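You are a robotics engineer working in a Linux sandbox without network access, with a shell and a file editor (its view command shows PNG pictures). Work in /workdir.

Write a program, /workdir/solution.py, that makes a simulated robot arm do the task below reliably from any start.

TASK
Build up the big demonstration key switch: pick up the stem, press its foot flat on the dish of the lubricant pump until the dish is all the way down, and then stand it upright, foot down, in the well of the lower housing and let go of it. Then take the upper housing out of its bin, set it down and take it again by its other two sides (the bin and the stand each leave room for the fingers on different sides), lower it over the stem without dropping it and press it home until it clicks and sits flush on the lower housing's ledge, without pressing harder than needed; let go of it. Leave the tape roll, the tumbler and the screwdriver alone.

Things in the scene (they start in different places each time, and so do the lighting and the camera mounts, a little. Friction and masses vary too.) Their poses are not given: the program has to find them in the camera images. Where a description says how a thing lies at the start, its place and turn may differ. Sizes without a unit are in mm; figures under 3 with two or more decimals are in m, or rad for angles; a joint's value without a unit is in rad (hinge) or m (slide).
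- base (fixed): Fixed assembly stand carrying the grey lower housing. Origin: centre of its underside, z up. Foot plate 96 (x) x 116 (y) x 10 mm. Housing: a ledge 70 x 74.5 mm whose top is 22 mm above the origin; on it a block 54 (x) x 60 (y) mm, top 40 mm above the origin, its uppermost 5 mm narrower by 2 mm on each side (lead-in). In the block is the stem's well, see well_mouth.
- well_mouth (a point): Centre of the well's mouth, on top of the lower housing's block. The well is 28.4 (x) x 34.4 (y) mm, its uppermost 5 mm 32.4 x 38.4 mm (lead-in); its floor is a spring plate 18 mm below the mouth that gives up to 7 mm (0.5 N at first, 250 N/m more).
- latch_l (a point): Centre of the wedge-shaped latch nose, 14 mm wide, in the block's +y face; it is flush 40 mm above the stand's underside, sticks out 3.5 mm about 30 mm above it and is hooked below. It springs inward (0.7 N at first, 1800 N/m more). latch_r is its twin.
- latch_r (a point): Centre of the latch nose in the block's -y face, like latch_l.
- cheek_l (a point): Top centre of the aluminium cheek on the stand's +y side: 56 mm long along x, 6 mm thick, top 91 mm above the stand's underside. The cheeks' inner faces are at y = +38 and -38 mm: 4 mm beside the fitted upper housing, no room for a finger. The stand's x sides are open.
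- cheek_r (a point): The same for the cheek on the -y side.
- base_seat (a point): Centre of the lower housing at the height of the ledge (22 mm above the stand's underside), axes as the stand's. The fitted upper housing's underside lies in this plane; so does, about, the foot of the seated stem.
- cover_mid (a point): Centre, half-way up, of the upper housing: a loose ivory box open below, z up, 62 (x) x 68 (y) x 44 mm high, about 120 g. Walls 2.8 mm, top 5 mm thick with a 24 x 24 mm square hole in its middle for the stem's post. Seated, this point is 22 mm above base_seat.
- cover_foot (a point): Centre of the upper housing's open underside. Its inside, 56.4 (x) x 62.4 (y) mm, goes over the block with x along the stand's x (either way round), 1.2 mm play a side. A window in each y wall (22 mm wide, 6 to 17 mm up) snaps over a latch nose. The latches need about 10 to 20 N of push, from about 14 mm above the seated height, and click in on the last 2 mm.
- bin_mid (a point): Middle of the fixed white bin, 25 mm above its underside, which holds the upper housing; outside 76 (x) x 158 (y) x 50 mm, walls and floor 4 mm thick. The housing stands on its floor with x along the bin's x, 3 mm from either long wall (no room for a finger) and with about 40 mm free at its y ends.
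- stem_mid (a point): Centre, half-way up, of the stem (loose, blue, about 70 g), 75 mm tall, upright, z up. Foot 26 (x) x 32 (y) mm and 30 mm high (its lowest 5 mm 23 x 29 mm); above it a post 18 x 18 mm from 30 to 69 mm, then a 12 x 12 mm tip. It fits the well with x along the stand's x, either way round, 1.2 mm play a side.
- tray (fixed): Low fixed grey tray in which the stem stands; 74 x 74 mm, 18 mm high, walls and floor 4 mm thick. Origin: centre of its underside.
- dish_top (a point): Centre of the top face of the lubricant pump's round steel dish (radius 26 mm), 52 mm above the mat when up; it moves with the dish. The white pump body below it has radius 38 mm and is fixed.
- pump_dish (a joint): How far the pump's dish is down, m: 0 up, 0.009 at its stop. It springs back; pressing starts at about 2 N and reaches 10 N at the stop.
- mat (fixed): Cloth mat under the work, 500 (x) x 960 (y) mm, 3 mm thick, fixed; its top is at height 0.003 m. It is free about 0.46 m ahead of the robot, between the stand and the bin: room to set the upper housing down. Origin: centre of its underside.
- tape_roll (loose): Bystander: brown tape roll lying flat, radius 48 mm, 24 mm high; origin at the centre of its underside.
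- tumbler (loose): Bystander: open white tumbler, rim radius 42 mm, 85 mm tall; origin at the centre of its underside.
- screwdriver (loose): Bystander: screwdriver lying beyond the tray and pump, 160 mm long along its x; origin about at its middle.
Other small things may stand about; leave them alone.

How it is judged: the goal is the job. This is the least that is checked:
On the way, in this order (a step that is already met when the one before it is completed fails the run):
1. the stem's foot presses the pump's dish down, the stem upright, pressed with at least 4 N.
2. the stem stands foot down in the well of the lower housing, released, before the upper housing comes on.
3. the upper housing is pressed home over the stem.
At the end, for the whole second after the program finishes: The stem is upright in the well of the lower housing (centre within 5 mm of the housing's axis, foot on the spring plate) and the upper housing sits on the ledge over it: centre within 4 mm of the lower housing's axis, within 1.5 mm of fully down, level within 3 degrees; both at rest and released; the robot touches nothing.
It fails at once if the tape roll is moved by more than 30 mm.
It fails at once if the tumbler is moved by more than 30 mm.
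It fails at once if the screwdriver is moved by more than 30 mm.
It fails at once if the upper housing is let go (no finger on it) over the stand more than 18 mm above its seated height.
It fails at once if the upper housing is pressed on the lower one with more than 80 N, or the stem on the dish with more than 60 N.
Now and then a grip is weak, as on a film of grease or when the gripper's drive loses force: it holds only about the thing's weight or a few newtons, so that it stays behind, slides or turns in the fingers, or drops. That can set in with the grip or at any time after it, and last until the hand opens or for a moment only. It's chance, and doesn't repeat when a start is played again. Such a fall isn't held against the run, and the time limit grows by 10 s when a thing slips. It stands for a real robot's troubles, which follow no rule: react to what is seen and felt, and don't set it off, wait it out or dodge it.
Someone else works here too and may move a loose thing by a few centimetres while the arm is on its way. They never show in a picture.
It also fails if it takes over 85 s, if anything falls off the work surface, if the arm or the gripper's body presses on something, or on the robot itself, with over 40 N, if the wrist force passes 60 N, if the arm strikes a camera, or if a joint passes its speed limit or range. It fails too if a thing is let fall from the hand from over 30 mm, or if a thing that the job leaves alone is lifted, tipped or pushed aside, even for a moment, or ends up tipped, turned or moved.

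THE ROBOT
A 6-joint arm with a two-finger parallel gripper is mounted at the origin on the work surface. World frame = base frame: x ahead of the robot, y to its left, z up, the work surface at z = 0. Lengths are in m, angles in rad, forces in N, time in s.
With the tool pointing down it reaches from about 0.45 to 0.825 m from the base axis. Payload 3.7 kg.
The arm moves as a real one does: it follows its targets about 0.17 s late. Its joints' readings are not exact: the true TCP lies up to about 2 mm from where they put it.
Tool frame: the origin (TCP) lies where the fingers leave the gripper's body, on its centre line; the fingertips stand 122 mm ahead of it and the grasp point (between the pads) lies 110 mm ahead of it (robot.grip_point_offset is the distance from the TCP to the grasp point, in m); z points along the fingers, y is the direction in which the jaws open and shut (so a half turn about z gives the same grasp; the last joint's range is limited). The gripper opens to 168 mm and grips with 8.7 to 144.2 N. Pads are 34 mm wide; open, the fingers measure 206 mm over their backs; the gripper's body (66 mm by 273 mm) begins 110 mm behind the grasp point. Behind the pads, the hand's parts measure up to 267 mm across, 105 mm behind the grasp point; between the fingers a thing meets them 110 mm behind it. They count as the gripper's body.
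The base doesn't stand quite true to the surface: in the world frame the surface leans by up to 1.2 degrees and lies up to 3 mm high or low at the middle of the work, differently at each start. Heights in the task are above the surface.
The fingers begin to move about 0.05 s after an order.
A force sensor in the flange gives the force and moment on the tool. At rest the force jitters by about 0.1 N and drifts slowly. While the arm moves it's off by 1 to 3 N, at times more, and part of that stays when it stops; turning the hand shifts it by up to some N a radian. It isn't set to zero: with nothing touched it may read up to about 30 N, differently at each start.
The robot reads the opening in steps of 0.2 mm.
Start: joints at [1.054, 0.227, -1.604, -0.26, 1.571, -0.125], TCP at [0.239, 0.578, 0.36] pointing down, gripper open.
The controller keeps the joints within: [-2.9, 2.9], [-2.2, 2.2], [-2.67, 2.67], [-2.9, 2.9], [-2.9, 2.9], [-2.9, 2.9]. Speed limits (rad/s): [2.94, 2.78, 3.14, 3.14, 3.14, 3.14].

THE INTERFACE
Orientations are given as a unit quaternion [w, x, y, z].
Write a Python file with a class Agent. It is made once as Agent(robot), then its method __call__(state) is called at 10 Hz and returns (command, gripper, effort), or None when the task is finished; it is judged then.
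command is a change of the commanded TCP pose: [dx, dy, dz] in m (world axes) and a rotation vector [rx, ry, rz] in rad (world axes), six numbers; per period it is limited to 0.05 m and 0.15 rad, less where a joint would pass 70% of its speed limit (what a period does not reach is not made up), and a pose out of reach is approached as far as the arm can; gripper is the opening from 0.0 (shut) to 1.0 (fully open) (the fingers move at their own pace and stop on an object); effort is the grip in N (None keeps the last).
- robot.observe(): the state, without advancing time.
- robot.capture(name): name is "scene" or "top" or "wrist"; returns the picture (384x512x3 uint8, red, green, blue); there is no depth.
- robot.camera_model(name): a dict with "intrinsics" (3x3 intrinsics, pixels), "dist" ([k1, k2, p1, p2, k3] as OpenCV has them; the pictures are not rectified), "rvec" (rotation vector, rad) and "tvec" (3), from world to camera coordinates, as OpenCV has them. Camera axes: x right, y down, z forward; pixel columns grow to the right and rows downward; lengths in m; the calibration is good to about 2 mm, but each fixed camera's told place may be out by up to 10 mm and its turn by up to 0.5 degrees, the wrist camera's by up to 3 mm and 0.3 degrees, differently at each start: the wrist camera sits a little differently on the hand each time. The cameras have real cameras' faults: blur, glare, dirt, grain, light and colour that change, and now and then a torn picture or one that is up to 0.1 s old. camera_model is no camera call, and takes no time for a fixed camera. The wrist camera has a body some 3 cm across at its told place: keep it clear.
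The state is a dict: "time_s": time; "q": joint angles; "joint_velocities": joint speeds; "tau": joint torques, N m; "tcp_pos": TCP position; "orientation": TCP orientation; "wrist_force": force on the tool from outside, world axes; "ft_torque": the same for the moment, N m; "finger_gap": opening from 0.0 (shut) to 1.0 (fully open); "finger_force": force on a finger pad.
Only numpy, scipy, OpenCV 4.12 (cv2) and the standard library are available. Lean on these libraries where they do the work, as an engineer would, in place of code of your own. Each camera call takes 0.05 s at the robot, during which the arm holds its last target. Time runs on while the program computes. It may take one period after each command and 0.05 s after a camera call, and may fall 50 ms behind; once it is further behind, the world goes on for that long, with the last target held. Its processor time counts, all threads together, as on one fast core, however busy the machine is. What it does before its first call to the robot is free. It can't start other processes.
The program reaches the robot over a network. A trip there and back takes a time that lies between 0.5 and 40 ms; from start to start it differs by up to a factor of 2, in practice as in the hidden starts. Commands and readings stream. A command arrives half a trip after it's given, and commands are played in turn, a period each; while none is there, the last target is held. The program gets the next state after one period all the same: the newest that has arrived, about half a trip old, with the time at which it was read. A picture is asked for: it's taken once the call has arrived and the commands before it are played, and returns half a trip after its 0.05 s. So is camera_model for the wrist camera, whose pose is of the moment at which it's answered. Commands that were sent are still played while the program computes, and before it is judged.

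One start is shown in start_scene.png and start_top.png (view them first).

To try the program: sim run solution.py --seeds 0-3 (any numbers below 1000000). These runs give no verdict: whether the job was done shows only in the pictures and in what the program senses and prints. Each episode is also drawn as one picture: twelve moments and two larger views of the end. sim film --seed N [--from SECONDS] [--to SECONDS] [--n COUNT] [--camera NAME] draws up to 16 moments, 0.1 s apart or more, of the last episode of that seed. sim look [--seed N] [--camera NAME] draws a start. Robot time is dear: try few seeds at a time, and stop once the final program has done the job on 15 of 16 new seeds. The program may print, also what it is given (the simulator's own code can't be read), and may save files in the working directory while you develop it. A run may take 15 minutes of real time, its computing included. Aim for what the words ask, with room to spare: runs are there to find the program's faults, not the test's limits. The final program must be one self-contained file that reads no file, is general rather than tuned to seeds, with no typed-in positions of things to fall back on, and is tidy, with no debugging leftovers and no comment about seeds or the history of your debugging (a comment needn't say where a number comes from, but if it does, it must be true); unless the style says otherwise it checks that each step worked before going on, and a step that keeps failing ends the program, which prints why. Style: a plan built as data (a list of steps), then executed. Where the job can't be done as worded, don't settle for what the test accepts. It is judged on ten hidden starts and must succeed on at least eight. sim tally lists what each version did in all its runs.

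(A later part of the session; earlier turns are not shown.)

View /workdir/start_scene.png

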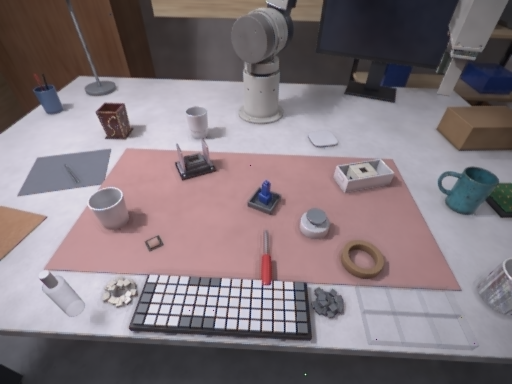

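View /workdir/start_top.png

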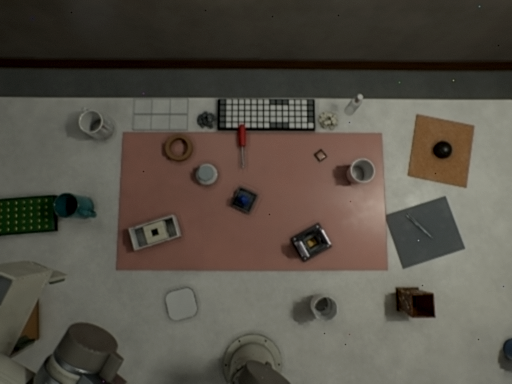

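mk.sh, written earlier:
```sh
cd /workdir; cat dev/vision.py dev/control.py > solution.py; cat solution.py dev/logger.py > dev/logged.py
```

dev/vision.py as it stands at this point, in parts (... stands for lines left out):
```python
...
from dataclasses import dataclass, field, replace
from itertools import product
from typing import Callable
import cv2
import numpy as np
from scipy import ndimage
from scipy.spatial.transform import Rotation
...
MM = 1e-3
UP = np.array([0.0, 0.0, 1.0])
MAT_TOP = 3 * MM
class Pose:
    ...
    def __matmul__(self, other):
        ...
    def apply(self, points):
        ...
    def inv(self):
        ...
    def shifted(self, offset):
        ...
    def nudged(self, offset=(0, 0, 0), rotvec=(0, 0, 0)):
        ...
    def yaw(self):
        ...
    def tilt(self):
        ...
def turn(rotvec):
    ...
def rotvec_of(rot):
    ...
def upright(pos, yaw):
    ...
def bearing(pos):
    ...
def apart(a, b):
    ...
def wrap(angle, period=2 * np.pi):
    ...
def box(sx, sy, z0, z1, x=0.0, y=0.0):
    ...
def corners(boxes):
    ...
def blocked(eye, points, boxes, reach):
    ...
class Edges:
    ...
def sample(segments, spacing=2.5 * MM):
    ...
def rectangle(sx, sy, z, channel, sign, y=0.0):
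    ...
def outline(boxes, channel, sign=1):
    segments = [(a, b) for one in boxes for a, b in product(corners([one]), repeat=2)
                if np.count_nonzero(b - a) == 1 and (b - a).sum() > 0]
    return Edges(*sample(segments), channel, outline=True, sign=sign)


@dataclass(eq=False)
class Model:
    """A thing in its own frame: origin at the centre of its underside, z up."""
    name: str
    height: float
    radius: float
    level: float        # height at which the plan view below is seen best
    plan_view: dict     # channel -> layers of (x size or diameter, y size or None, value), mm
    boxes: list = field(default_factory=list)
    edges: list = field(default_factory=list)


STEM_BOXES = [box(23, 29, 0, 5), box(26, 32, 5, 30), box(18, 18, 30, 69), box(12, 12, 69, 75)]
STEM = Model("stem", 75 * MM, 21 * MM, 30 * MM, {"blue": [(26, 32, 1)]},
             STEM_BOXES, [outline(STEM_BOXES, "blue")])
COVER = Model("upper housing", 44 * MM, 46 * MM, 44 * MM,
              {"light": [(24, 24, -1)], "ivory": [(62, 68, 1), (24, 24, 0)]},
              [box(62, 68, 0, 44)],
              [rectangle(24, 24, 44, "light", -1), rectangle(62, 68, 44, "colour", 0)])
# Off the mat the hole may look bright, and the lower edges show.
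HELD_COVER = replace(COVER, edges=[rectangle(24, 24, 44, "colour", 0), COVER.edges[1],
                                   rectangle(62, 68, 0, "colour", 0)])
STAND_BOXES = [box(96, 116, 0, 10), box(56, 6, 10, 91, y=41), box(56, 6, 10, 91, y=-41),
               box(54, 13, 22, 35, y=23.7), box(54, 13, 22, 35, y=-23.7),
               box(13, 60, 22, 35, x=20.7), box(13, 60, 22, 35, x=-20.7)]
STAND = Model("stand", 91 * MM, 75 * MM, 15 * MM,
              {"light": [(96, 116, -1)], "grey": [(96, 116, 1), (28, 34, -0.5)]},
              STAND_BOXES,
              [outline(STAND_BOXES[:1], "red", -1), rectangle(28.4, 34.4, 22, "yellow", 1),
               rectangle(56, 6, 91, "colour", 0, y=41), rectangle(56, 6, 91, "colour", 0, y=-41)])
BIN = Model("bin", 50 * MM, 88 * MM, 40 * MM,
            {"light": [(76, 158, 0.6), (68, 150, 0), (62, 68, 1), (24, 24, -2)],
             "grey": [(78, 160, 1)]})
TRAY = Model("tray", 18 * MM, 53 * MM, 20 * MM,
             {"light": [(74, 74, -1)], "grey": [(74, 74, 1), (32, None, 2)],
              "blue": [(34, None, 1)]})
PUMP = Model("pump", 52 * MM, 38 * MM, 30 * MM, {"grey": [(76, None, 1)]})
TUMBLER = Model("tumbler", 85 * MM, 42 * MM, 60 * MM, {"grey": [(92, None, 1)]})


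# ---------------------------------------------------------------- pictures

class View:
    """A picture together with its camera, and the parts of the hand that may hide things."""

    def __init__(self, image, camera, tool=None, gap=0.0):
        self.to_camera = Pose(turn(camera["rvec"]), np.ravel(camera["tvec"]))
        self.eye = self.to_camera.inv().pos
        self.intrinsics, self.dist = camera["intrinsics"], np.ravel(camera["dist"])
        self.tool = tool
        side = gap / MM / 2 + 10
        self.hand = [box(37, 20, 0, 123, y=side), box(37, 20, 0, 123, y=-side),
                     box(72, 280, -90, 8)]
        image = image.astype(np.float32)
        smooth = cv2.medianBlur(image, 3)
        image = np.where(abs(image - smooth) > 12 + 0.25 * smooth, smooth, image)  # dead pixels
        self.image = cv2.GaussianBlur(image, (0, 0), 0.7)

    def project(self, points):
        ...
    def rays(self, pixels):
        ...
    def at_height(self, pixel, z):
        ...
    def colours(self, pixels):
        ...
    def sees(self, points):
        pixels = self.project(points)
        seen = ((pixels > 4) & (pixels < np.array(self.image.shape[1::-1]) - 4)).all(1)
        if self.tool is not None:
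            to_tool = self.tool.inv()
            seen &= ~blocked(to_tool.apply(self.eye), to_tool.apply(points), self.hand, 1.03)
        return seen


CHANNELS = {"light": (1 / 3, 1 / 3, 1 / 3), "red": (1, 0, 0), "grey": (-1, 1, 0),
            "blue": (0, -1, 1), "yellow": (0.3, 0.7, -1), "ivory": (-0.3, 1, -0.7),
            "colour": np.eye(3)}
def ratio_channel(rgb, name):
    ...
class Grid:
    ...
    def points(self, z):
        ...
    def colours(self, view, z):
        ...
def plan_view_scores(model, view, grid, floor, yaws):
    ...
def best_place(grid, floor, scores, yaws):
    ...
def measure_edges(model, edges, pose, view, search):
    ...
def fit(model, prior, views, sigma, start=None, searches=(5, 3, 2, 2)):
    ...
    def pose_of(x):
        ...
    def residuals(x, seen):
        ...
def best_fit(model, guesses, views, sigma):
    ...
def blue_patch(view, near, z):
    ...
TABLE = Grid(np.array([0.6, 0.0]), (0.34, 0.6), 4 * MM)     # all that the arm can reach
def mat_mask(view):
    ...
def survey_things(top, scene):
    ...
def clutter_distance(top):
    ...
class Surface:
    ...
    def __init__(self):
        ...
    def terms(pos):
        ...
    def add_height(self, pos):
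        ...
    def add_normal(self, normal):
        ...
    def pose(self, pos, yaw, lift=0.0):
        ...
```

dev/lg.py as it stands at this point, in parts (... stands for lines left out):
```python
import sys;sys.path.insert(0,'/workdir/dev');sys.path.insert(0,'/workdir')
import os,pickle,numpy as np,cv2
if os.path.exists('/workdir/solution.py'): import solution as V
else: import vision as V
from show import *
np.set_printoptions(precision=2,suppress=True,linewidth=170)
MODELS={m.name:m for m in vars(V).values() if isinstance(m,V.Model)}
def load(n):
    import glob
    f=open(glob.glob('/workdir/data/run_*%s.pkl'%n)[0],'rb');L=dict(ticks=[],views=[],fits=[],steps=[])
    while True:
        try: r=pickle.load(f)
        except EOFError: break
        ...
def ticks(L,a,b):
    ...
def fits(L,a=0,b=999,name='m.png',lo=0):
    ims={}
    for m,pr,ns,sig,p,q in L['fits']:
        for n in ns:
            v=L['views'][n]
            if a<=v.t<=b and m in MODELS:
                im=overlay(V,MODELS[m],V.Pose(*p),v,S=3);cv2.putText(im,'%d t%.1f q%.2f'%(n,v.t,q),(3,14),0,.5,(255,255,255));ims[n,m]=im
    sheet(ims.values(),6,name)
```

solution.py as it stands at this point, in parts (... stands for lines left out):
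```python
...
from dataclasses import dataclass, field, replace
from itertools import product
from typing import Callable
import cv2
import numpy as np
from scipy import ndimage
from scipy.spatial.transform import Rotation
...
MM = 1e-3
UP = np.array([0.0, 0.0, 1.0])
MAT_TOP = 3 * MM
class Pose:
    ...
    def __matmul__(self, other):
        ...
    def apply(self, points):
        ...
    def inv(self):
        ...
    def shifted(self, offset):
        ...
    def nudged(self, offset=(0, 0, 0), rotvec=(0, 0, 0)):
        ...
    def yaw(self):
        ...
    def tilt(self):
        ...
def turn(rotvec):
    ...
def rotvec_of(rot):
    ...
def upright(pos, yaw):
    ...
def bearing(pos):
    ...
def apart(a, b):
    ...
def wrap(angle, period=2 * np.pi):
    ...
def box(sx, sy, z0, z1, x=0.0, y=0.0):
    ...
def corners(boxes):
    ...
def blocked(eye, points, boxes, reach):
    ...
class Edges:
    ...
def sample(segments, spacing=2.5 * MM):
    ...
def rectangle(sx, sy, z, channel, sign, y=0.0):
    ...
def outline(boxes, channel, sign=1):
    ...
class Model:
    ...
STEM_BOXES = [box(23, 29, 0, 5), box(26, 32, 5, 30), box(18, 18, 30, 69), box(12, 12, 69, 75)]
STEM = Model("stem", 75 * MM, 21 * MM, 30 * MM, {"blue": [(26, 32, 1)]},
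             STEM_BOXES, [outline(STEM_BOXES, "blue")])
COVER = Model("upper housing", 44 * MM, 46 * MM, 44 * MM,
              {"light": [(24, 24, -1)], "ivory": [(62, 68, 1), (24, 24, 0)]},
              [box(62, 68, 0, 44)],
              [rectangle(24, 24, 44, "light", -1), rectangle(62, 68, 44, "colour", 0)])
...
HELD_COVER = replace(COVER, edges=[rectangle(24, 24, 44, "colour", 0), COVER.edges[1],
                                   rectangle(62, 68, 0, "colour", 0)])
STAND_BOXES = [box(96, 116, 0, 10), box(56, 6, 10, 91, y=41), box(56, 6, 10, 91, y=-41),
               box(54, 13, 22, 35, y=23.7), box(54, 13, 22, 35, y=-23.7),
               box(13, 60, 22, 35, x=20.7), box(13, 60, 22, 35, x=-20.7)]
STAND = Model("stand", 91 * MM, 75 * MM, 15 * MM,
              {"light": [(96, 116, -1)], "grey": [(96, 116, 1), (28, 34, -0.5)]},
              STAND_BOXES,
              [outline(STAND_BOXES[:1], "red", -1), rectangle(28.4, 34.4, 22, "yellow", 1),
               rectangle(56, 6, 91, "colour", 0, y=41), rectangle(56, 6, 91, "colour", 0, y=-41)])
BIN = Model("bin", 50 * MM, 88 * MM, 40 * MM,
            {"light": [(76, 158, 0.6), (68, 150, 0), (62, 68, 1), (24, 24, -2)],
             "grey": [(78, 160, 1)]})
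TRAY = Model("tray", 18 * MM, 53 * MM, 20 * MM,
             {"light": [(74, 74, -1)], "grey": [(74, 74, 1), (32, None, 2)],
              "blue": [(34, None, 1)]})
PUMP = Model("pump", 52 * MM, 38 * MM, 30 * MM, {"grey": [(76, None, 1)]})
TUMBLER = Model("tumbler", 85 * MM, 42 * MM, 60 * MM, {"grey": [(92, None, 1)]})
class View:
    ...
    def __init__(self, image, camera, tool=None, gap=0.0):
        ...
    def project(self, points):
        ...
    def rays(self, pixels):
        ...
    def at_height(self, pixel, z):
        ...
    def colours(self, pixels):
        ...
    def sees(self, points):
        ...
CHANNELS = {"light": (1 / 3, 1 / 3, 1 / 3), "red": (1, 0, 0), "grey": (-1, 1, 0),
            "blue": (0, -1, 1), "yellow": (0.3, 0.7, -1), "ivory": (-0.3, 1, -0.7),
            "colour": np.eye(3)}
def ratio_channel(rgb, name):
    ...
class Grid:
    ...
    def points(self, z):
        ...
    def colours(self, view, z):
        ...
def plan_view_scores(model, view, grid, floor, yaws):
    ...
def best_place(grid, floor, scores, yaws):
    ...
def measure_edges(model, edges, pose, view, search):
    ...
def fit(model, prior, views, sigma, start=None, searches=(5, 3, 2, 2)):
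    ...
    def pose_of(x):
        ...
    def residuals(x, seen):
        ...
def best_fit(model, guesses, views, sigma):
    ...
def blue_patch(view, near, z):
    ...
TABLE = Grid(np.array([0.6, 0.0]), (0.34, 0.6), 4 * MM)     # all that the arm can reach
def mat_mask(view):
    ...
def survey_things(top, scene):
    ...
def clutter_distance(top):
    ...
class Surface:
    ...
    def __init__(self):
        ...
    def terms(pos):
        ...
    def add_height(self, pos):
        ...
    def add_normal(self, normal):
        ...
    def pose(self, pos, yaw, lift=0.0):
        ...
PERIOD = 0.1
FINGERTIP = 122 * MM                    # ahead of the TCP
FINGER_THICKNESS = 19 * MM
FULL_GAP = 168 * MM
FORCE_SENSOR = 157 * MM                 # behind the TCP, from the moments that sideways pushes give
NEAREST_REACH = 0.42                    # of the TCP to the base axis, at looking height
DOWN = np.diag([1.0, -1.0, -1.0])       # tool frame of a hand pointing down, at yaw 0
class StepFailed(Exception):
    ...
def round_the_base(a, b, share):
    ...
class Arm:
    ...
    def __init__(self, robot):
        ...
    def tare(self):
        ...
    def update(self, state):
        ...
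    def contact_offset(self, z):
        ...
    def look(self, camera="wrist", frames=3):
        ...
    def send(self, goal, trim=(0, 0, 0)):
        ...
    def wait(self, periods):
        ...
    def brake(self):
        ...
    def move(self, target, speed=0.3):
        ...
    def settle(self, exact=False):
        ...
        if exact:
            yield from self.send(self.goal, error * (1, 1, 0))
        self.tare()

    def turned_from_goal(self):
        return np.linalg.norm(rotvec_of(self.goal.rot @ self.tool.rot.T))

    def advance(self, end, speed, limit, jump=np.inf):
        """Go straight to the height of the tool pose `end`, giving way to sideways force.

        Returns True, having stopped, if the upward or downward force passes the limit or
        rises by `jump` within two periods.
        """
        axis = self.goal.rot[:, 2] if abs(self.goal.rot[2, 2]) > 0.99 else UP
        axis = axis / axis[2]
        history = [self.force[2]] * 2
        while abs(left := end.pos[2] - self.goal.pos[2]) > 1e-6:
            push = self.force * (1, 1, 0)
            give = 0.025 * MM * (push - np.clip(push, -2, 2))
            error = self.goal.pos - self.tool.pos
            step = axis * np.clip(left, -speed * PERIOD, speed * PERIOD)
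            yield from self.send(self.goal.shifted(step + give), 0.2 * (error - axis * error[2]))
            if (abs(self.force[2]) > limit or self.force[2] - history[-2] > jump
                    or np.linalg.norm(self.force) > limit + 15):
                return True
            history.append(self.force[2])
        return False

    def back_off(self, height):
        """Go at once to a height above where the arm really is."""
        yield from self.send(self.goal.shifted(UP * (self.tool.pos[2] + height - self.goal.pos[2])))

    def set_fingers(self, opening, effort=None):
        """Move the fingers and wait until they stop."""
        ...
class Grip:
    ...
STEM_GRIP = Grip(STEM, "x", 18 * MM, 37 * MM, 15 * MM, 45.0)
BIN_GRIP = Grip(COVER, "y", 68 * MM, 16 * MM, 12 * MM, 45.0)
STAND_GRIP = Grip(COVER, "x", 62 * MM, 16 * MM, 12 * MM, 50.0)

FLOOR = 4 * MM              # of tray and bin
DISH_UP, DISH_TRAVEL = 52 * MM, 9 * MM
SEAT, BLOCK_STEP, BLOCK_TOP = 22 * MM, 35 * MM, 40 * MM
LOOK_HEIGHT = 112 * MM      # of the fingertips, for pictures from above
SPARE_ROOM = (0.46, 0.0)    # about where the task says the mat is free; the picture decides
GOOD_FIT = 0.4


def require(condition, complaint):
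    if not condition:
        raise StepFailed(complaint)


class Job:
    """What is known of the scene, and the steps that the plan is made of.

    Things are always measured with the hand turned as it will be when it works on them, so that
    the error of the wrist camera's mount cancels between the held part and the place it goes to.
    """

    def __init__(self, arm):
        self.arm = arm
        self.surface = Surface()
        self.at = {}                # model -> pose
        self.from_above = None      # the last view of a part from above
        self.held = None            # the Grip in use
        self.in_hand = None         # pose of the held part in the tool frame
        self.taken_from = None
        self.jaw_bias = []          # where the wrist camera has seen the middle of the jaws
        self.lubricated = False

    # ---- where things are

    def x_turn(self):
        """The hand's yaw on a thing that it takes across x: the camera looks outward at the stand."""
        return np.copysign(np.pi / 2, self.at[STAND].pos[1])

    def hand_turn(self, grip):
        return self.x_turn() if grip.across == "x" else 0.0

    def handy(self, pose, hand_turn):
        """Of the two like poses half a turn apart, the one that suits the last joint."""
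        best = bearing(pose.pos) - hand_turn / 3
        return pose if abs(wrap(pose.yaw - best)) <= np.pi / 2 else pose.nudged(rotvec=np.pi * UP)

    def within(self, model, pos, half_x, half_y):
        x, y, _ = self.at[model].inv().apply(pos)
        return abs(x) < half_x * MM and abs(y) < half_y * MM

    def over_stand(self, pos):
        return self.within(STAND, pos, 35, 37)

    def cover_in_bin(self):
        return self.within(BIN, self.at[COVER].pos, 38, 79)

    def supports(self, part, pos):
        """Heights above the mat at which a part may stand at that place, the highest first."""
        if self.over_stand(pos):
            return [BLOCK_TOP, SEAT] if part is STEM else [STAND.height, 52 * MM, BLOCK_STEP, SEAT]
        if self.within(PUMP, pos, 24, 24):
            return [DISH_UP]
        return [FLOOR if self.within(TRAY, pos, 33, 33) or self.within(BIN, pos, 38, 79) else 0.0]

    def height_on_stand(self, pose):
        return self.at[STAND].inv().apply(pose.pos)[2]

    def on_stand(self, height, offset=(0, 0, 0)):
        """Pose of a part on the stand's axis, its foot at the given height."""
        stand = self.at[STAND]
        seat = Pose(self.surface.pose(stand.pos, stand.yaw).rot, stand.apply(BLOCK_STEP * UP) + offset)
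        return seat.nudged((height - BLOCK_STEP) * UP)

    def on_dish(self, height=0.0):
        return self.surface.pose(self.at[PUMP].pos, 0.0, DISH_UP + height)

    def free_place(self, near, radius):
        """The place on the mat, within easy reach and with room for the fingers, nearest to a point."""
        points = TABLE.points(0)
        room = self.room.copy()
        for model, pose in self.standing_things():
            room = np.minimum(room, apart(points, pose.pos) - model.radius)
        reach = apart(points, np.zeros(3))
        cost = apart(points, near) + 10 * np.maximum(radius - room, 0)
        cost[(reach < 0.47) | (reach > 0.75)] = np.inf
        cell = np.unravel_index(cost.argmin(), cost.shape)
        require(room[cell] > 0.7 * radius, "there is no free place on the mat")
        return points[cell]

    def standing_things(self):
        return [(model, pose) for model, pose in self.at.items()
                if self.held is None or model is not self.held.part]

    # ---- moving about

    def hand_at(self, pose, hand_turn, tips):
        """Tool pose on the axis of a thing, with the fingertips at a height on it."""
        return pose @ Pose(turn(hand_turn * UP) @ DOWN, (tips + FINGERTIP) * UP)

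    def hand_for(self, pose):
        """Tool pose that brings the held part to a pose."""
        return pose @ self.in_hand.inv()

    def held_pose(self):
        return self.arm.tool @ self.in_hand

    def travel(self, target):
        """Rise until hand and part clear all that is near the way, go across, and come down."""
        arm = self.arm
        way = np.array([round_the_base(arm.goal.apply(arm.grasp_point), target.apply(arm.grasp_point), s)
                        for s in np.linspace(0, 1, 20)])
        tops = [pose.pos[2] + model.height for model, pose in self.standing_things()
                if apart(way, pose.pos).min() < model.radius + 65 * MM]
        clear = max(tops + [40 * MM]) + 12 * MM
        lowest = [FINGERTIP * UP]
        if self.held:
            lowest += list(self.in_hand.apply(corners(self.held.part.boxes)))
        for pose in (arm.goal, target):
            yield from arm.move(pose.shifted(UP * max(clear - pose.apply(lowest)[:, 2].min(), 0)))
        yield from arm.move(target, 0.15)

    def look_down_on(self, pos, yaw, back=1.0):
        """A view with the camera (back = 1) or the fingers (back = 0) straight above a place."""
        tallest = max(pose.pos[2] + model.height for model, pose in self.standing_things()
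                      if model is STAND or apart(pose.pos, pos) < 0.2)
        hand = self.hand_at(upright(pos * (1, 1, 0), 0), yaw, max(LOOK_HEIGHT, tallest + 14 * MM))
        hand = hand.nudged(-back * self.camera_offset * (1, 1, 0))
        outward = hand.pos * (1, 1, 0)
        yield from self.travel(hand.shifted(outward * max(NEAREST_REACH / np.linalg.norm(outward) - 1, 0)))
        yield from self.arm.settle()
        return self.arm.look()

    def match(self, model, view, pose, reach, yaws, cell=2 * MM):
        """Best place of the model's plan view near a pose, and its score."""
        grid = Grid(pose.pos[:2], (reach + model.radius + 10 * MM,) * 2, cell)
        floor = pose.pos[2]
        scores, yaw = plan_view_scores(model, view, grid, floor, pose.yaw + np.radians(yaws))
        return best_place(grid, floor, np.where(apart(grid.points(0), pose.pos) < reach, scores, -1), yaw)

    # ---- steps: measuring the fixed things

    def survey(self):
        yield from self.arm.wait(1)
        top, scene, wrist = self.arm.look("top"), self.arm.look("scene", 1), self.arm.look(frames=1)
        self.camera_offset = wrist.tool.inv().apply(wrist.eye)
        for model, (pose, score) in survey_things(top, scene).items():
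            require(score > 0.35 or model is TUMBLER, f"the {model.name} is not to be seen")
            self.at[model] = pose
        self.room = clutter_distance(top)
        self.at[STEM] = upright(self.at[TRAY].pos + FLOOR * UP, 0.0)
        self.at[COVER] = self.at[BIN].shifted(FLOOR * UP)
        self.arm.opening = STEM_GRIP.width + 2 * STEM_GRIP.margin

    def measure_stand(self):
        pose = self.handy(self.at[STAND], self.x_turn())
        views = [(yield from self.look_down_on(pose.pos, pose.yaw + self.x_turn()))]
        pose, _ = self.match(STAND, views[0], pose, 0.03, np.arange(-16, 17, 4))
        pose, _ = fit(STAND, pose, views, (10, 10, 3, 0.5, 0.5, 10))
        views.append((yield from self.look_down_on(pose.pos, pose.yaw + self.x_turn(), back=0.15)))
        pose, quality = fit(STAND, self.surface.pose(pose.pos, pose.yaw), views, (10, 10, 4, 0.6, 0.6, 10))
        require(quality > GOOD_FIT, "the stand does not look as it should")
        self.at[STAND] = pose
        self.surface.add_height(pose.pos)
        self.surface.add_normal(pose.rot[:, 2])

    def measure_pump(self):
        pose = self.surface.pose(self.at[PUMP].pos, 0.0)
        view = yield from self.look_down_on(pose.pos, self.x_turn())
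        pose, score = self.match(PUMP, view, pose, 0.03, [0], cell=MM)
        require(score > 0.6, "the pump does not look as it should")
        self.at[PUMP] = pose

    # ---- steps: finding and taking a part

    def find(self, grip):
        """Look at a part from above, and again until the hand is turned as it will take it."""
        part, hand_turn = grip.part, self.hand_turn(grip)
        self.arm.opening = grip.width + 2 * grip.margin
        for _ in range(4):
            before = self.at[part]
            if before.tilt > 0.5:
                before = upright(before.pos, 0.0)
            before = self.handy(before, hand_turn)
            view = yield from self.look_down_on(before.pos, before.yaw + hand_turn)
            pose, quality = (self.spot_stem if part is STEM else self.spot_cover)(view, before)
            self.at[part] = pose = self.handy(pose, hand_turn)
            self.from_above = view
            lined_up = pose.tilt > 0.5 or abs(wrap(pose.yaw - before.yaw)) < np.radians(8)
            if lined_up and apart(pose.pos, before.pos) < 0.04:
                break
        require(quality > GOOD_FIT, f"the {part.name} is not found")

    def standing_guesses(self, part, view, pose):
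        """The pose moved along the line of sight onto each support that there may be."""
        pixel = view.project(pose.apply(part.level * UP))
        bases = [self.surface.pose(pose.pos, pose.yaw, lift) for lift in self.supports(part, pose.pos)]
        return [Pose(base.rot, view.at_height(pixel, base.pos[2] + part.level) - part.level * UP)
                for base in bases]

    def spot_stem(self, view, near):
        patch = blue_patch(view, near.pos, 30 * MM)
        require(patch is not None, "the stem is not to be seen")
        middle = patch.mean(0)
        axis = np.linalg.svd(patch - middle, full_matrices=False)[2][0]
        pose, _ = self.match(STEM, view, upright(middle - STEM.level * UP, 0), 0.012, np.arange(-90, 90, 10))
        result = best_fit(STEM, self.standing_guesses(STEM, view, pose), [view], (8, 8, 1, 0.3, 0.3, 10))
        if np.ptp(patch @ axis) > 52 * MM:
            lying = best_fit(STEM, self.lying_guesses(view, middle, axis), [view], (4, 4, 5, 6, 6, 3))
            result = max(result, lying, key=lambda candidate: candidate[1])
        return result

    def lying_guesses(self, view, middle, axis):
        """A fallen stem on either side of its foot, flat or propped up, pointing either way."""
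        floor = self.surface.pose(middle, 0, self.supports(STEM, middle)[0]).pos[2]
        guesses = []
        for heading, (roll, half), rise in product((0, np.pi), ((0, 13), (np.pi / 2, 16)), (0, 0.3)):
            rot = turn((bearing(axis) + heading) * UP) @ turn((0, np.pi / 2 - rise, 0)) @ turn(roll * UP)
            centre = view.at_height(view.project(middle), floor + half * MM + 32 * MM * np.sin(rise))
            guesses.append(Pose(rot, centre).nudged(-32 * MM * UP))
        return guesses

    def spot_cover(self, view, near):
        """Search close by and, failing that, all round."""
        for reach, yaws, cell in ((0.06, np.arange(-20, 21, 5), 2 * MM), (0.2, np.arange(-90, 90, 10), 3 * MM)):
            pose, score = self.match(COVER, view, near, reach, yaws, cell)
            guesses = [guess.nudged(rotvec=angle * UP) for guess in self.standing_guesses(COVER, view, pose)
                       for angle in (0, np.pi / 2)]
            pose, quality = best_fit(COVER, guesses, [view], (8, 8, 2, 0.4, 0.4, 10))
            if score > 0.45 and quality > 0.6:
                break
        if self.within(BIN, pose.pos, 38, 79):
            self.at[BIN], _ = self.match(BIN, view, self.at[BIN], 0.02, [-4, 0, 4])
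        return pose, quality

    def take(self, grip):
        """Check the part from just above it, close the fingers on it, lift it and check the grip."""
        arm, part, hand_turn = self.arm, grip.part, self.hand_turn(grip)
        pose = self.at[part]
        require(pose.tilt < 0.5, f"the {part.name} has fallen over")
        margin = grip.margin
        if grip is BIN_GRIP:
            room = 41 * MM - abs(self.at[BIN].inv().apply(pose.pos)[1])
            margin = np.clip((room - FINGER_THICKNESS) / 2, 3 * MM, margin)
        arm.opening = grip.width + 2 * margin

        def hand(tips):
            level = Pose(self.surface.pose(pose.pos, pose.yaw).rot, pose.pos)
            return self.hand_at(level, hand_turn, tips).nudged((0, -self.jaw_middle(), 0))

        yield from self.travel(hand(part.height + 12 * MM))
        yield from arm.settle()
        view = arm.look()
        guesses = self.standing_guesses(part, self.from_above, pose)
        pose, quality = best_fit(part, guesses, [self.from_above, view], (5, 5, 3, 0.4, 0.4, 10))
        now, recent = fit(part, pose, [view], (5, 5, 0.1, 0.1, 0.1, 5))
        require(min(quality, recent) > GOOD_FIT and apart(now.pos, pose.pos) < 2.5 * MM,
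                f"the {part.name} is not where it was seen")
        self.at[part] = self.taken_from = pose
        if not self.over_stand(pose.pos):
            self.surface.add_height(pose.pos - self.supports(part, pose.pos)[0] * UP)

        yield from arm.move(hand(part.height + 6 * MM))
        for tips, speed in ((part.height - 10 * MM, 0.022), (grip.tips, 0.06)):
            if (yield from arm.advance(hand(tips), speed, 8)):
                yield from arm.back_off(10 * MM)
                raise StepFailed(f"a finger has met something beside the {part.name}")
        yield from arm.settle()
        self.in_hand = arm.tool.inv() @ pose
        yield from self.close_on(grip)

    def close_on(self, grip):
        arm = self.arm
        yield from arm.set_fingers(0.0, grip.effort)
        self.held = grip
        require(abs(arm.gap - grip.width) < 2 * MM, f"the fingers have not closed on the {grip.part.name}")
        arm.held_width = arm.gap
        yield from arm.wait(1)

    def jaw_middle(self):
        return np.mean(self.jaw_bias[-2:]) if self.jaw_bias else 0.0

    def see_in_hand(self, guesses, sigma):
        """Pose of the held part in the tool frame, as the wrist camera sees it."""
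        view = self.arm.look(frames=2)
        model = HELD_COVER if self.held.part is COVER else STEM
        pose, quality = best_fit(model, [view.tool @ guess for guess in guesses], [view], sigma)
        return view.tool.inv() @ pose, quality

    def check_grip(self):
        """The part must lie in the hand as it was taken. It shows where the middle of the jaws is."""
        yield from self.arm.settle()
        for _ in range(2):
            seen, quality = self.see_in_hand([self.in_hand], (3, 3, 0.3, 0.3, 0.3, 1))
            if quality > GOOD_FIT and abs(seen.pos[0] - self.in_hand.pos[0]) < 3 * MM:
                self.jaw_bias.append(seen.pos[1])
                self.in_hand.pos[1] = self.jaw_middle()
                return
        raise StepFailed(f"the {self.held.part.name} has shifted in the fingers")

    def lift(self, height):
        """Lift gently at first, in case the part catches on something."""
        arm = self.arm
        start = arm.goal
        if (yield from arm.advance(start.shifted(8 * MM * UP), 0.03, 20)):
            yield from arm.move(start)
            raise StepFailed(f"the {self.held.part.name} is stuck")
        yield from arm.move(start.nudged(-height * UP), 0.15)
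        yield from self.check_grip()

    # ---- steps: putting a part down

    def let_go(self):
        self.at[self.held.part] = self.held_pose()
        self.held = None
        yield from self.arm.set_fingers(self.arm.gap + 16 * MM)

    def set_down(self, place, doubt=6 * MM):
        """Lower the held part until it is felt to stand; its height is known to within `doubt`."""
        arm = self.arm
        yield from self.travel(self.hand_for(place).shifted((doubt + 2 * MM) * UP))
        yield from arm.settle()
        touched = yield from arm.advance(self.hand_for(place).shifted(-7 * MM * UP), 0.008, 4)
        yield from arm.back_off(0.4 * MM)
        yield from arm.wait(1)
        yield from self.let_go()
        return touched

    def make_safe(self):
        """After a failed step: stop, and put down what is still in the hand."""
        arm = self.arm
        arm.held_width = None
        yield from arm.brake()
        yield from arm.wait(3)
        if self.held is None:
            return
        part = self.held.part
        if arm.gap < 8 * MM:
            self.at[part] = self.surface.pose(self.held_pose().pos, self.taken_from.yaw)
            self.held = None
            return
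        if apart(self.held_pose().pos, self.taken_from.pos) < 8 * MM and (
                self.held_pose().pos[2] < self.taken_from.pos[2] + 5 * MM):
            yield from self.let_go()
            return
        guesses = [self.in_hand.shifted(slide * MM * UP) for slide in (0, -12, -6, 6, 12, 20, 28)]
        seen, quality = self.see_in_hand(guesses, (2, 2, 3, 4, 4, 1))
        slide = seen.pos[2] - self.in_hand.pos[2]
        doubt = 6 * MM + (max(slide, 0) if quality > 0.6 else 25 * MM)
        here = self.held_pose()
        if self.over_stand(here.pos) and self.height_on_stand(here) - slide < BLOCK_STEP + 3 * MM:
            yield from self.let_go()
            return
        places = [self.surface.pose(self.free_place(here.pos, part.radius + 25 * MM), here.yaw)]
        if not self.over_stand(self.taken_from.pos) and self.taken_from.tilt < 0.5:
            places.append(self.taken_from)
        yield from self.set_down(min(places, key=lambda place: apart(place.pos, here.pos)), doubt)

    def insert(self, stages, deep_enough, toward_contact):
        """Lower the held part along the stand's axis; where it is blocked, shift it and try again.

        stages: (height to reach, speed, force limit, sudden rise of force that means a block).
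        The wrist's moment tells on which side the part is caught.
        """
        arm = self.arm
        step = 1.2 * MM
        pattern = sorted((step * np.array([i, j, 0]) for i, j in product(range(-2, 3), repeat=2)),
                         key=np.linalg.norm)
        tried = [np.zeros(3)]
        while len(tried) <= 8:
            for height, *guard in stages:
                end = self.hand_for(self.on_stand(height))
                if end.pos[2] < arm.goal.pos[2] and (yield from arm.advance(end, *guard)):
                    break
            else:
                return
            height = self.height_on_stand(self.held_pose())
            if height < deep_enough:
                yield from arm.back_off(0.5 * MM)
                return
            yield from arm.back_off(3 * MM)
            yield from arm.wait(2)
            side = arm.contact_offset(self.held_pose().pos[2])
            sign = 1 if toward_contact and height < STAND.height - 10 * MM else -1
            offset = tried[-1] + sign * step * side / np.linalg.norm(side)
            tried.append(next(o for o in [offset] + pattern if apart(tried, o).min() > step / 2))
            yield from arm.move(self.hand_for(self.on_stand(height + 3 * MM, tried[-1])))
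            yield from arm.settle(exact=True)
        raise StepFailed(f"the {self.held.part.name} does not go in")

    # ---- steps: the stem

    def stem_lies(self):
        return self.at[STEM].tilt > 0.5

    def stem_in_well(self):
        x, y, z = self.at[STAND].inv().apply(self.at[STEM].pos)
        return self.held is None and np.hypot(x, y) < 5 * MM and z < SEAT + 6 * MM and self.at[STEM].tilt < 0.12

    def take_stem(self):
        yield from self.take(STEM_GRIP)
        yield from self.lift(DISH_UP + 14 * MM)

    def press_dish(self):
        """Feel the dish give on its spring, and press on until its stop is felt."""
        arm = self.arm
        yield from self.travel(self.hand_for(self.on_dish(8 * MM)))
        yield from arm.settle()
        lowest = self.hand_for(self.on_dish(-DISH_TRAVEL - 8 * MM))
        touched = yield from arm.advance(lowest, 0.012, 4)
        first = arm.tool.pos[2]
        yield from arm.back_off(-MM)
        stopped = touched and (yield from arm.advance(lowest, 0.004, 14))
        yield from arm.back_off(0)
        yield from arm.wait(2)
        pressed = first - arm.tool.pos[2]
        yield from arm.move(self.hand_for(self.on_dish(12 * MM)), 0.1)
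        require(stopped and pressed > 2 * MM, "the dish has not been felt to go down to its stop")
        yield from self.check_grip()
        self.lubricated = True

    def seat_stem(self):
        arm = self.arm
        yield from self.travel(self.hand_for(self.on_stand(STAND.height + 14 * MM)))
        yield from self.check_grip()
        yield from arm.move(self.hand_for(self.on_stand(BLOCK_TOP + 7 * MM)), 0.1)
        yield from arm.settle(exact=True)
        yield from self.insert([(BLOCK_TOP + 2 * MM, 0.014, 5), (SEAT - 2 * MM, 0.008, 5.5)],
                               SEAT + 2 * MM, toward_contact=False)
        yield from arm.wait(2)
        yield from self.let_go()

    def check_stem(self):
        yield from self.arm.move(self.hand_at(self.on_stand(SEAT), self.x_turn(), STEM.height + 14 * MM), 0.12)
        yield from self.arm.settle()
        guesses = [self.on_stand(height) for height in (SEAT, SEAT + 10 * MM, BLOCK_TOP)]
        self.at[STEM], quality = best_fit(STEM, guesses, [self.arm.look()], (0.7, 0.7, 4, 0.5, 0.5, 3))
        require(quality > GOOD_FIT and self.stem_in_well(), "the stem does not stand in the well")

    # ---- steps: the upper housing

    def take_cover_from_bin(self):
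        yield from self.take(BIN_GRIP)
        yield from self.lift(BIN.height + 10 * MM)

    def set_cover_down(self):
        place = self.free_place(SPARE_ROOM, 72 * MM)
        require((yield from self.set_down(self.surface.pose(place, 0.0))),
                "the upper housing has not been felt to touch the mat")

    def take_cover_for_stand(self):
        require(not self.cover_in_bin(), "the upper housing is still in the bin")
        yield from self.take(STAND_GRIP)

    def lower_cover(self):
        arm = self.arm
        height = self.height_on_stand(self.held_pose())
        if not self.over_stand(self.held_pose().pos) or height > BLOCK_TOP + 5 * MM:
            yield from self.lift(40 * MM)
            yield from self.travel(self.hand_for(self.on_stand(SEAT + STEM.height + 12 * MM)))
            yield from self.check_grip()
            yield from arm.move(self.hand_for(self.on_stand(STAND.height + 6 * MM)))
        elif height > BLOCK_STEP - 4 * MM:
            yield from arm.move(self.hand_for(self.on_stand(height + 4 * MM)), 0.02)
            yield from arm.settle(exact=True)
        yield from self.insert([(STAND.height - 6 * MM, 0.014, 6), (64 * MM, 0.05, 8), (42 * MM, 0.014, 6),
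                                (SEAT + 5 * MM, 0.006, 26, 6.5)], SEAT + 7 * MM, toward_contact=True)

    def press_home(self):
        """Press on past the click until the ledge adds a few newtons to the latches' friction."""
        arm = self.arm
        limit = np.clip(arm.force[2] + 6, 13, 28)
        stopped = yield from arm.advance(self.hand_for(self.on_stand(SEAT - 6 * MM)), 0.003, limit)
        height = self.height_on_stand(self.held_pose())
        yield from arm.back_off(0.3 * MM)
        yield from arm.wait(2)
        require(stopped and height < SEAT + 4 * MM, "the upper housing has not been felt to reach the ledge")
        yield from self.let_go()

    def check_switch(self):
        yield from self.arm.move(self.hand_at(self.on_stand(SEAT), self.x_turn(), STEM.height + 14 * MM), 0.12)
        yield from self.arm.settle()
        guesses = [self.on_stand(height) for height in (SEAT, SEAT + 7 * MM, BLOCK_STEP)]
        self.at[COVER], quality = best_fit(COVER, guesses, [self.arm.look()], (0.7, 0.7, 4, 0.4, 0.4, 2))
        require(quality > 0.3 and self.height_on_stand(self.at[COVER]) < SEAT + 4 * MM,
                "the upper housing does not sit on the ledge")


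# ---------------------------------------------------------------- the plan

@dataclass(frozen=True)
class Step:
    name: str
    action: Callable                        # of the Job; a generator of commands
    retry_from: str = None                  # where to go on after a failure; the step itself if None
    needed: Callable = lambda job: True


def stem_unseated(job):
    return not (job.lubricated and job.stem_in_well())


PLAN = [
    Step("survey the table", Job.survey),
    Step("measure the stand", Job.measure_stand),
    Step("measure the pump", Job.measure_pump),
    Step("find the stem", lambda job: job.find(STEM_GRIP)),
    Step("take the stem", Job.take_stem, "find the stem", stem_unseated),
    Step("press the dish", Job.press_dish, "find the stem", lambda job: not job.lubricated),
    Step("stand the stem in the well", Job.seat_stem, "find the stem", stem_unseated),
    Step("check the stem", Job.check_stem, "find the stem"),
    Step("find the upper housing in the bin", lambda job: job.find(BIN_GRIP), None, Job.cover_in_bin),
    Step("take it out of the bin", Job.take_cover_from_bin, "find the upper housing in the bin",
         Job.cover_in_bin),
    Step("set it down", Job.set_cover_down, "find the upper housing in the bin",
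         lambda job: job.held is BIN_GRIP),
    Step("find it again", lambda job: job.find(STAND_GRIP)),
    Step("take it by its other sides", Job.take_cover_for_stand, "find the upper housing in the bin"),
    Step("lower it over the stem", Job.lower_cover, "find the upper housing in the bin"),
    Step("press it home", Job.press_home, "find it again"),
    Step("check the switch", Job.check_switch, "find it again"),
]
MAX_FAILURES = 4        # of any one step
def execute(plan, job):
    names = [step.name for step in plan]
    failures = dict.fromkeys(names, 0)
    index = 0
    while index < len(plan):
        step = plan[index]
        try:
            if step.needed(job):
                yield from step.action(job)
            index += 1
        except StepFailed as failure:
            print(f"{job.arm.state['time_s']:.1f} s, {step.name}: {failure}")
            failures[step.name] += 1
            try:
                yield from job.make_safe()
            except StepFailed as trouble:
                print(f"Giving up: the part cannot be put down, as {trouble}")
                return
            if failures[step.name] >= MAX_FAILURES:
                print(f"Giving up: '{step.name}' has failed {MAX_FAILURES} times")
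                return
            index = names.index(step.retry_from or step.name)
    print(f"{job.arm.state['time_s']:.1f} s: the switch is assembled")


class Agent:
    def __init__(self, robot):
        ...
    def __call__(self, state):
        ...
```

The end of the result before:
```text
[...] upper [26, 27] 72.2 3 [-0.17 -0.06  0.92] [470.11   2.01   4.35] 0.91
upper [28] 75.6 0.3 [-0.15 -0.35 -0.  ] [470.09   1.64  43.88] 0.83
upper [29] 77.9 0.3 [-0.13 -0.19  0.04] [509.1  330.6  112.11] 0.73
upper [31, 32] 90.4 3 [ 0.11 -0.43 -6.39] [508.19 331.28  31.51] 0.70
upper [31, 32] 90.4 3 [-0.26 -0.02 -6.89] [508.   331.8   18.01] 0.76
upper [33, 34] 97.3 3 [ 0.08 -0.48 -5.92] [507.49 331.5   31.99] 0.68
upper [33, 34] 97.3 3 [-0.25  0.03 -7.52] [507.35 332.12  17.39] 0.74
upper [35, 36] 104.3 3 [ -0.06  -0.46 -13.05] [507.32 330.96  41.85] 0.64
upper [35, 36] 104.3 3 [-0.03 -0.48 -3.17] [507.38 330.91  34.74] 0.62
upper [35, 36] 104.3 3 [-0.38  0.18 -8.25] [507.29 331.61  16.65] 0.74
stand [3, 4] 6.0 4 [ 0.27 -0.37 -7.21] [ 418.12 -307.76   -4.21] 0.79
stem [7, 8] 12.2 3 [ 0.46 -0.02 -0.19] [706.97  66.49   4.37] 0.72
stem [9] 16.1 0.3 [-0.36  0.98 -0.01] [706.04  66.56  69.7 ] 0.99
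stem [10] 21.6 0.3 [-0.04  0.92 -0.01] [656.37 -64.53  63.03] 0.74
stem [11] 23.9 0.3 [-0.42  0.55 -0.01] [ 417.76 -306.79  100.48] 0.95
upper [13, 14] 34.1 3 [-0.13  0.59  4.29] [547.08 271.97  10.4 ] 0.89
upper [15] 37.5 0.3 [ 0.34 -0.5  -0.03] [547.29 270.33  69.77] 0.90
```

```bash
cd /workdir; python3 - <<'E'
def sub(s,a,b,n=1):
    assert s.count(a)>=1,a
    return s.replace(a,b)
def between(s,a,b,new):
    i=s.index(a);j=s.index(b,i);return s[:i]+new+s[j:]
s=open('dev/vision.py').read()
s=sub(s,'''and the parts of the hand that may hide things."""''','''and what may hide things in it."""''')
s=between(s,"        self.hand = [","        image = image.astype",'''        hand = [box(37, 20, 0, 123, y=side), box(37, 20, 0, 123, y=-side), box(72, 280, -90, 8)]
        self.occluders = [(tool, hand)] if tool else []     # (pose, boxes)
''')
s=between(s,"        if self.tool is not None:","        return seen",'''        for pose, boxes in self.occluders:
            seen &= ~blocked(pose.inv().apply(self.eye), pose.inv().apply(points), boxes, 1.01)
''')
s=sub(s,'''STAND_BOXES = [box''','''CHEEKS = [box(59, 9, 10, 92, y=41), box(59, 9, 10, 92, y=-41)]     # with room for blur
STAND_BOXES = [box''')
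open('dev/vision.py','w').write(s)

s=open('dev/control.py').read()
s=between(s,"    def advance(","    def back_off",'''    def advance(self, end, speed, limit, jump=np.inf):
        """Go straight up or down to the height of the tool pose `end`, giving way to sideways force.

        Returns True, having stopped, if the force against the move passes the limit or rises by
        `jump` within two periods. The arm is stiff: a hard contact brings about 5 N per mm/s.
        """
        axis = self.goal.rot[:, 2] if abs(self.goal.rot[2, 2]) > 0.99 else UP
        axis = axis / axis[2]
        history = [self.force[2]] * 2
        while abs(left := end.pos[2] - self.goal.pos[2]) > 1e-6:
            push = self.force * (1, 1, 0)
            give = 0.02 * MM * (push - np.clip(push, -2, 2))
            error = self.goal.pos - self.tool.pos
            step = axis * np.clip(left, -speed * PERIOD, speed * PERIOD)
            yield from self.send(self.goal.shifted(step + give), 0.2 * (error - axis * error[2]))
            against = -np.sign(left) * self.force[2]
            if against > max(history[-2], 0) + jump or against > limit or np.linalg.norm(self.force) > 35:
                return True
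            history.append(against)
        return False

''')
s=sub(s,'''GOOD_FIT = 0.4
''','''LIGHT_GRIP = 14.0           # N: a part that is set down slides in the fingers rather than being pressed
GOOD_FIT = 0.4
''')
s=sub(s,'''        yield from self.arm.settle()
        return self.arm.look()
''','''        yield from self.arm.settle()
        return self.look()

    def look(self, frames=3):
        """A wrist view that knows what the stand's cheeks and the seated stem hide."""
        view = self.arm.look(frames=frames)
        view.occluders += self.occluders
        return view
''')
s=sub(s,"        self.lubricated = False\n","        self.occluders = []\n        self.lubricated = False\n")
s=sub(s,"        self.surface.add_normal(pose.rot[:, 2])\n","        self.surface.add_normal(pose.rot[:, 2])\n        self.occluders.append((pose, CHEEKS))\n")
s=sub(s,"        view = arm.look()\n","        view = self.look()\n")
s=sub(s,"[self.arm.look()]","[self.look()]")
s=sub(s,"view = self.arm.look(frames=2)","view = self.look(frames=2)")
s=sub(s,'''"the stem does not stand in the well")
''','''"the stem does not stand in the well")
        self.occluders.append((self.on_stand(SEAT), [box(22, 22, 44, 76)]))
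''')
s=sub(s,"close the fingers on it, lift it and check the grip.","and close the fingers on it.")
s=sub(s,"self.in_hand.pos[0]) < 3 * MM:","self.in_hand.pos[0]) < 2.5 * MM:")
s=sub(s,'''        yield from arm.move(start.nudged(-height * UP), 0.15)
        yield from self.check_grip()
''','''        yield from arm.move(start.shifted(height * self.surface.pose(start.pos, 0).rot[:, 2]), 0.15)
''')
s=between(s,"    def set_down(","    def insert(",'''    def set_down(self, place, doubt=5 * MM):
        """Lower the held part until it is felt to stand; its height is known to within `doubt`."""
        arm = self.arm
        yield from self.travel(self.hand_for(place).shifted((doubt + MM) * UP))
        arm.effort = LIGHT_GRIP
        yield from arm.settle()
        on_dish = self.within(PUMP, place.pos, 24, 24)
        speed = 0.012 if on_dish or doubt > 10 * MM else 0.006
        touched = yield from arm.advance(self.hand_for(place).shifted(-(doubt + 3 * MM) * UP), speed, 3.5)
        yield from arm.back_off(3 * MM if on_dish else 0.6 * MM)
        yield from arm.wait(3 if on_dish else 1)
        yield from self.let_go()
        return touched

    def make_safe(self):
        """After a failed step: stop, and put down what is still in the hand at the nearest safe place."""
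        arm = self.arm
        arm.held_width = None
        yield from arm.brake()
        yield from arm.wait(3)
        if self.held is None:
            return
        part, here = self.held.part, self.held_pose()
        if arm.gap < 8 * MM:
            self.at[part] = self.surface.pose(here.pos, self.taken_from.yaw)
            self.held = None
            return
        if apart(here.pos, self.taken_from.pos) < 8 * MM and here.pos[2] < self.taken_from.pos[2] + 5 * MM:
            yield from self.let_go()
            return
        if self.taken_from.tilt > 0.5:
            yield from self.set_down(self.taken_from, 12 * MM)
            return
        guesses = [self.in_hand.shifted(slide * MM * UP) for slide in (0, -14, -7, 7, 14, 22, 32)]
        seen, quality = self.see_in_hand(guesses, (1.5, 1.5, 3, 3, 3, 1))
        self.in_hand = seen if quality > 0.55 else self.in_hand.shifted(10 * MM * UP)
        if self.over_stand(here.pos) and self.height_on_stand(self.held_pose()) < BLOCK_STEP + 3 * MM:
            yield from self.let_go()
            return
        places = [self.surface.pose(self.free_place(here.pos, part.radius + 25 * MM), here.yaw)]
        if not self.over_stand(self.taken_from.pos):
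            places.append(self.taken_from)
        if part is STEM:
            places.append(self.on_dish())
        yield from self.set_down(min(places, key=lambda place: apart(place.pos, here.pos)),
                                 7 * MM if quality > 0.55 else 20 * MM)

''')
s=between(s,"    def press_dish(","    def check_stem",'''    def stand_stem_up(self):
        """Take a fallen stem with the hand leaning over its tip, lean the other way, set it on the dish.

        The dish is high enough for the leaning hand to clear the other things. Leaning across the
        arm's plane, to its left, keeps the wrist well within reach.
        """
        arm, pose = self.arm, self.at[STEM]
        axis, to_axis = pose.rot[:, 2], np.radians(65)
        inward = max(-np.cos(bearing(axis) - bearing(pose.pos)), 0)
        require(apart(pose.pos, (0, 0)) > 0.4 + 0.13 * inward, "the fallen stem lies too near the base")
        half_turn = turn(np.pi * (inward > 0.75) * UP)

        def hand(point, heading, lean):
            rot = turn(heading * UP) @ turn((0, lean, 0)) @ DOWN @ half_turn
            return Pose(rot, point - rot @ arm.grasp_point)

        point = pose.apply(58 * MM * UP)
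        point[2] = max(point[2], self.surface.pose(point, 0).pos[2] + 21 * MM)
        grasp = hand(point, bearing(axis), np.pi / 2 - to_axis - np.arcsin(axis[2]))
        heading = bearing(self.at[PUMP].pos) - np.radians(73)
        upright_hand = hand(np.zeros(3), heading, -to_axis)
        upright_hand = upright_hand.shifted(self.on_dish().pos - (upright_hand @ grasp.inv() @ pose).pos)
        camera = upright_hand.apply(self.camera_offset)
        require(all(apart(camera, at.pos) > model.radius + 25 * MM or camera[2] > model.height + 35 * MM
                    for model, at in self.at.items()), "there is no room to stand the fallen stem up")

        yield from self.travel(hand(point + 90 * MM * UP, bearing(axis), 0))
        yield from arm.move(grasp.shifted(25 * MM * UP))
        yield from arm.settle()
        if ((yield from arm.advance(grasp.shifted(6 * MM * UP), 0.015, 5))
                or (yield from arm.advance(grasp, 0.006, 4))):
            yield from arm.back_off(1.5 * MM)
        yield from arm.settle()
        self.in_hand, self.taken_from = arm.tool.inv() @ pose, pose
        yield from self.close_on(STEM_GRIP)
        yield from self.lift(40 * MM)

        above = upright_hand.apply(arm.grasp_point) + 22 * MM * UP
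        yield from self.travel(hand(above, heading, 0))
        yield from arm.move(hand(above, heading, -to_axis))
        yield from self.set_down(Pose((upright_hand @ self.in_hand).rot, self.on_dish().pos), 11 * MM)
        self.at[STEM] = self.surface.pose(self.at[STEM].pos, self.at[STEM].yaw, DISH_UP)
        yield from arm.move(arm.goal.nudged(-45 * MM * UP))
        yield from arm.move(hand(arm.goal.apply(arm.grasp_point) + 40 * MM * UP, heading, 0))

    def press_dish(self):
        """Feel the dish give on its spring, and press on until its stop is felt."""
        arm = self.arm
        yield from self.travel(self.hand_for(self.on_dish(12 * MM)))
        yield from self.check_grip()
        yield from arm.move(self.hand_for(self.on_dish(4 * MM)))
        lowest = self.hand_for(self.on_dish(-DISH_TRAVEL - 7 * MM))
        touched = yield from arm.advance(lowest, 0.012, 4.5)
        first = arm.tool.pos[2]
        yield from arm.back_off(-2 * MM)
        stopped = touched and (yield from arm.advance(lowest, 0.004, 13.5))
        yield from arm.back_off(0)
        yield from arm.wait(2)
        pressed = first - arm.tool.pos[2]
        yield from arm.move(self.hand_for(self.on_dish(12 * MM)), 0.1)
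        require(stopped and 1.5 * MM < pressed < DISH_TRAVEL + 2 * MM,
                "the dish has not been felt to go down to its stop")
        self.lubricated = True

    def seat_stem(self):
        arm = self.arm
        yield from self.travel(self.hand_for(self.on_stand(STAND.height + 14 * MM)))
        yield from self.check_grip()
        yield from arm.move(self.hand_for(self.on_stand(BLOCK_TOP + 6 * MM)), 0.1)
        yield from arm.settle(exact=True)
        stages = [(BLOCK_STEP - MM, 0.008, 5), (SEAT + 4 * MM, 0.005, 5), (SEAT - MM, 0.008, 6)]
        yield from self.insert(stages, SEAT + 2 * MM, toward_contact=False)
        yield from arm.wait(1)
        yield from self.let_go()

''')
s=sub(s,'''        place = self.free_place(SPARE_ROOM, 72 * MM)
        require((yield from self.set_down(self.surface.pose(place, 0.0))),
                "the upper housing has not been felt to touch the mat")
''','''        place = self.surface.pose(self.free_place(SPARE_ROOM, 72 * MM), 0.0)
        yield from self.travel(self.hand_for(place).shifted(35 * MM * UP))
        yield from self.check_grip()
        require((yield from self.set_down(place)), "the upper housing has not been felt to touch the mat")
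''')
s=sub(s,'''        yield from self.insert([(STAND.height - 6 * MM, 0.014, 6), (64 * MM, 0.05, 8), (42 * MM, 0.014, 6),
                                (SEAT + 5 * MM, 0.006, 26, 6.5)], SEAT + 7 * MM, toward_contact=True)
''','''        stages = [(STAND.height - 5 * MM, 0.012, 6), (60 * MM, 0.05, 8), (49 * MM, 0.02, 6),
                  (BLOCK_TOP - MM, 0.008, 6), (SEAT + 5 * MM, 0.006, 26, 6.5)]
        yield from self.insert(stages, SEAT + 7 * MM, toward_contact=True)
''')
s=sub(s,'''        yield from arm.back_off(0.3 * MM)
        yield from arm.wait(2)
        require(stopped''','''        yield from arm.back_off(0)
        require(stopped''')
s=sub(s,'''        way = np.array([round''','''        if apart(arm.goal.pos, target.pos) < 8 * MM and abs(wrap(arm.goal.yaw - target.yaw)) < 0.15:
            yield from arm.move(target, 0.15)
            return
        way = np.array([round''')
s=sub(s,'''    Step("take the stem"''','''    Step("stand the fallen stem up", Job.stand_stem_up, "find the stem", Job.stem_lies, "find the stem"),
    Step("take the stem"''')
s=sub(s,'''    needed: Callable = lambda job: True
''','''    needed: Callable = lambda job: True
    then: str = None                        # where to go on after success; the next step if None
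''')
s=sub(s,'''            if step.needed(job):
                yield from step.action(job)
            index += 1
''','''            index += 1
            if step.needed(job):
                yield from step.action(job)
                index = names.index(step.then) if step.then else index
''')
open('dev/control.py','w').write(s)
s=open('dev/lg.py').read()
s=s.replace("if isinstance(m,V.Model)}","if isinstance(m,V.Model) and m is not V.HELD_COVER}")
s=s.replace("ims[n,m]=im","ims[n,m]=max(ims.get((n,m),(-1,0)),(q,im),key=lambda x:x[0])").replace("sheet(ims.values()","sheet([v[1] for v in ims.values()]")
open('dev/lg.py','w').write(s)
E
sh dev/mk.sh; sim run dev/logged.py --seeds 5-8
```

```text
seed 5: ran (59.64 s, 0.57 s of it while the program computed)
  peaks (forces smoothed over 0.04 s; joint_speed as a share of its limit): {'wrist_N': 39.88, 'joint_speed': 0.54}
  printed:
    LOG /workdir/data/run_14874093047.pkl
    survey th 0.0 | measure t 0.6 | measure t 6.0 | find the  8.1 | take the  10.8 | press the 15.5 | stand the 19.9 | check the 27.4 | find the  28.6 | take it o 31.5 | set it do 35.6 | find it a 40.0 | take it b 42.8 | lower it  46.3 | press it  54.9 | check the 56.9
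    bias [0.3 0.8 0.6 0.5] final z 21.3
    58.3 s: the switch is assembled
seed 6: ran (58.14 s, 0.55 s of it while the program computed)
  peaks (forces smoothed over 0.04 s; joint_speed as a share of its limit): {'wrist_N': 21.8, 'joint_speed': 0.5}
  printed:
    LOG /workdir/data/run_14874214104.pkl
    38.6 s, set it down: the upper housing has not been felt to touch the mat
    survey th 0.0 | measure t 0.5 | measure t 4.6 | find the  6.2 | take the  9.1 | press the 13.7 | stand the 18.4 | check the 25.5 | find the  26.7 | take it o 29.3 | set it do 33.4 | find it a 38.9 | take it b 41.7 | lower it  45.1 | press it  53.5 | check the 55.6
    bias [0.9 0.3 0.3 0.7] final z 22.3
    56.8 s: the switch is assembled
seed 7: ran (78.46 s, 0.78 s of it while the program computed)
  peaks (forces smoothed over 0.04 s; joint_speed as a share of its limit): {'wrist_N': 20.51, 'joint_speed': 0.5}
  printed:
    LOG /workdir/data/run_14874205745.pkl
    28.6 s, check the stem: the stem does not stand in the well
    31.9 s, take the stem: the stem is not where it was seen
    survey th 0.0 | measure t 0.5 | measure t 5.9 | find the  7.4 | take the  10.7 | press the 15.2 | stand the 20.4 | check the 27.4 | find the  28.9 | take the  30.4 | find the  32.1 | take the  33.5 | stand the 38.3 | check the 44.5 | find the  45.7 | take it o 48.9 | set it do 53.1 | find it a 57.6 | take it b 60.4 | lower it  64.1 | press it  72.7 | check the 75.8
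    bias [-0.8 -0.2 -0.3 -1.  -0.9] final z 20.8
    77.1 s: the switch is assembled
seed 8: ran (66.94 s, 0.56 s of it while the program computed)
  peaks (forces smoothed over 0.04 s; joint_speed as a share of its limit): {'wrist_N': 21.03, 'joint_speed': 0.5}
  printed:
    LOG /workdir/data/run_14874266195.pkl
    35.6 s, take it out of the bin: the grip has gone weak
    survey th 0.0 | measure t 0.6 | measure t 4.7 | find the  7.0 | take the  10.4 | press the 15.2 | stand the 20.3 | check the 27.9 | find the  29.1 | take it o 32.0 | find the  36.2 | take it o 38.0 | set it do 42.3 | find it a 46.8 | take it b 49.7 | lower it  53.2 | press it  61.8 | check the 64.3
    bias [-0.7 -0.6 -1.  -1. ] final z 22.0
    65.6 s: the switch is assembled
seed 5 drawn, picture: /workdir/pics/film_42_5.png
seed 6 drawn, picture: /workdir/pics/film_42_6.png
seed 7 drawn, picture: /workdir/pics/film_42_7.png
seed 8 drawn, picture: /workdir/pics/film_42_8.png
4 run
```

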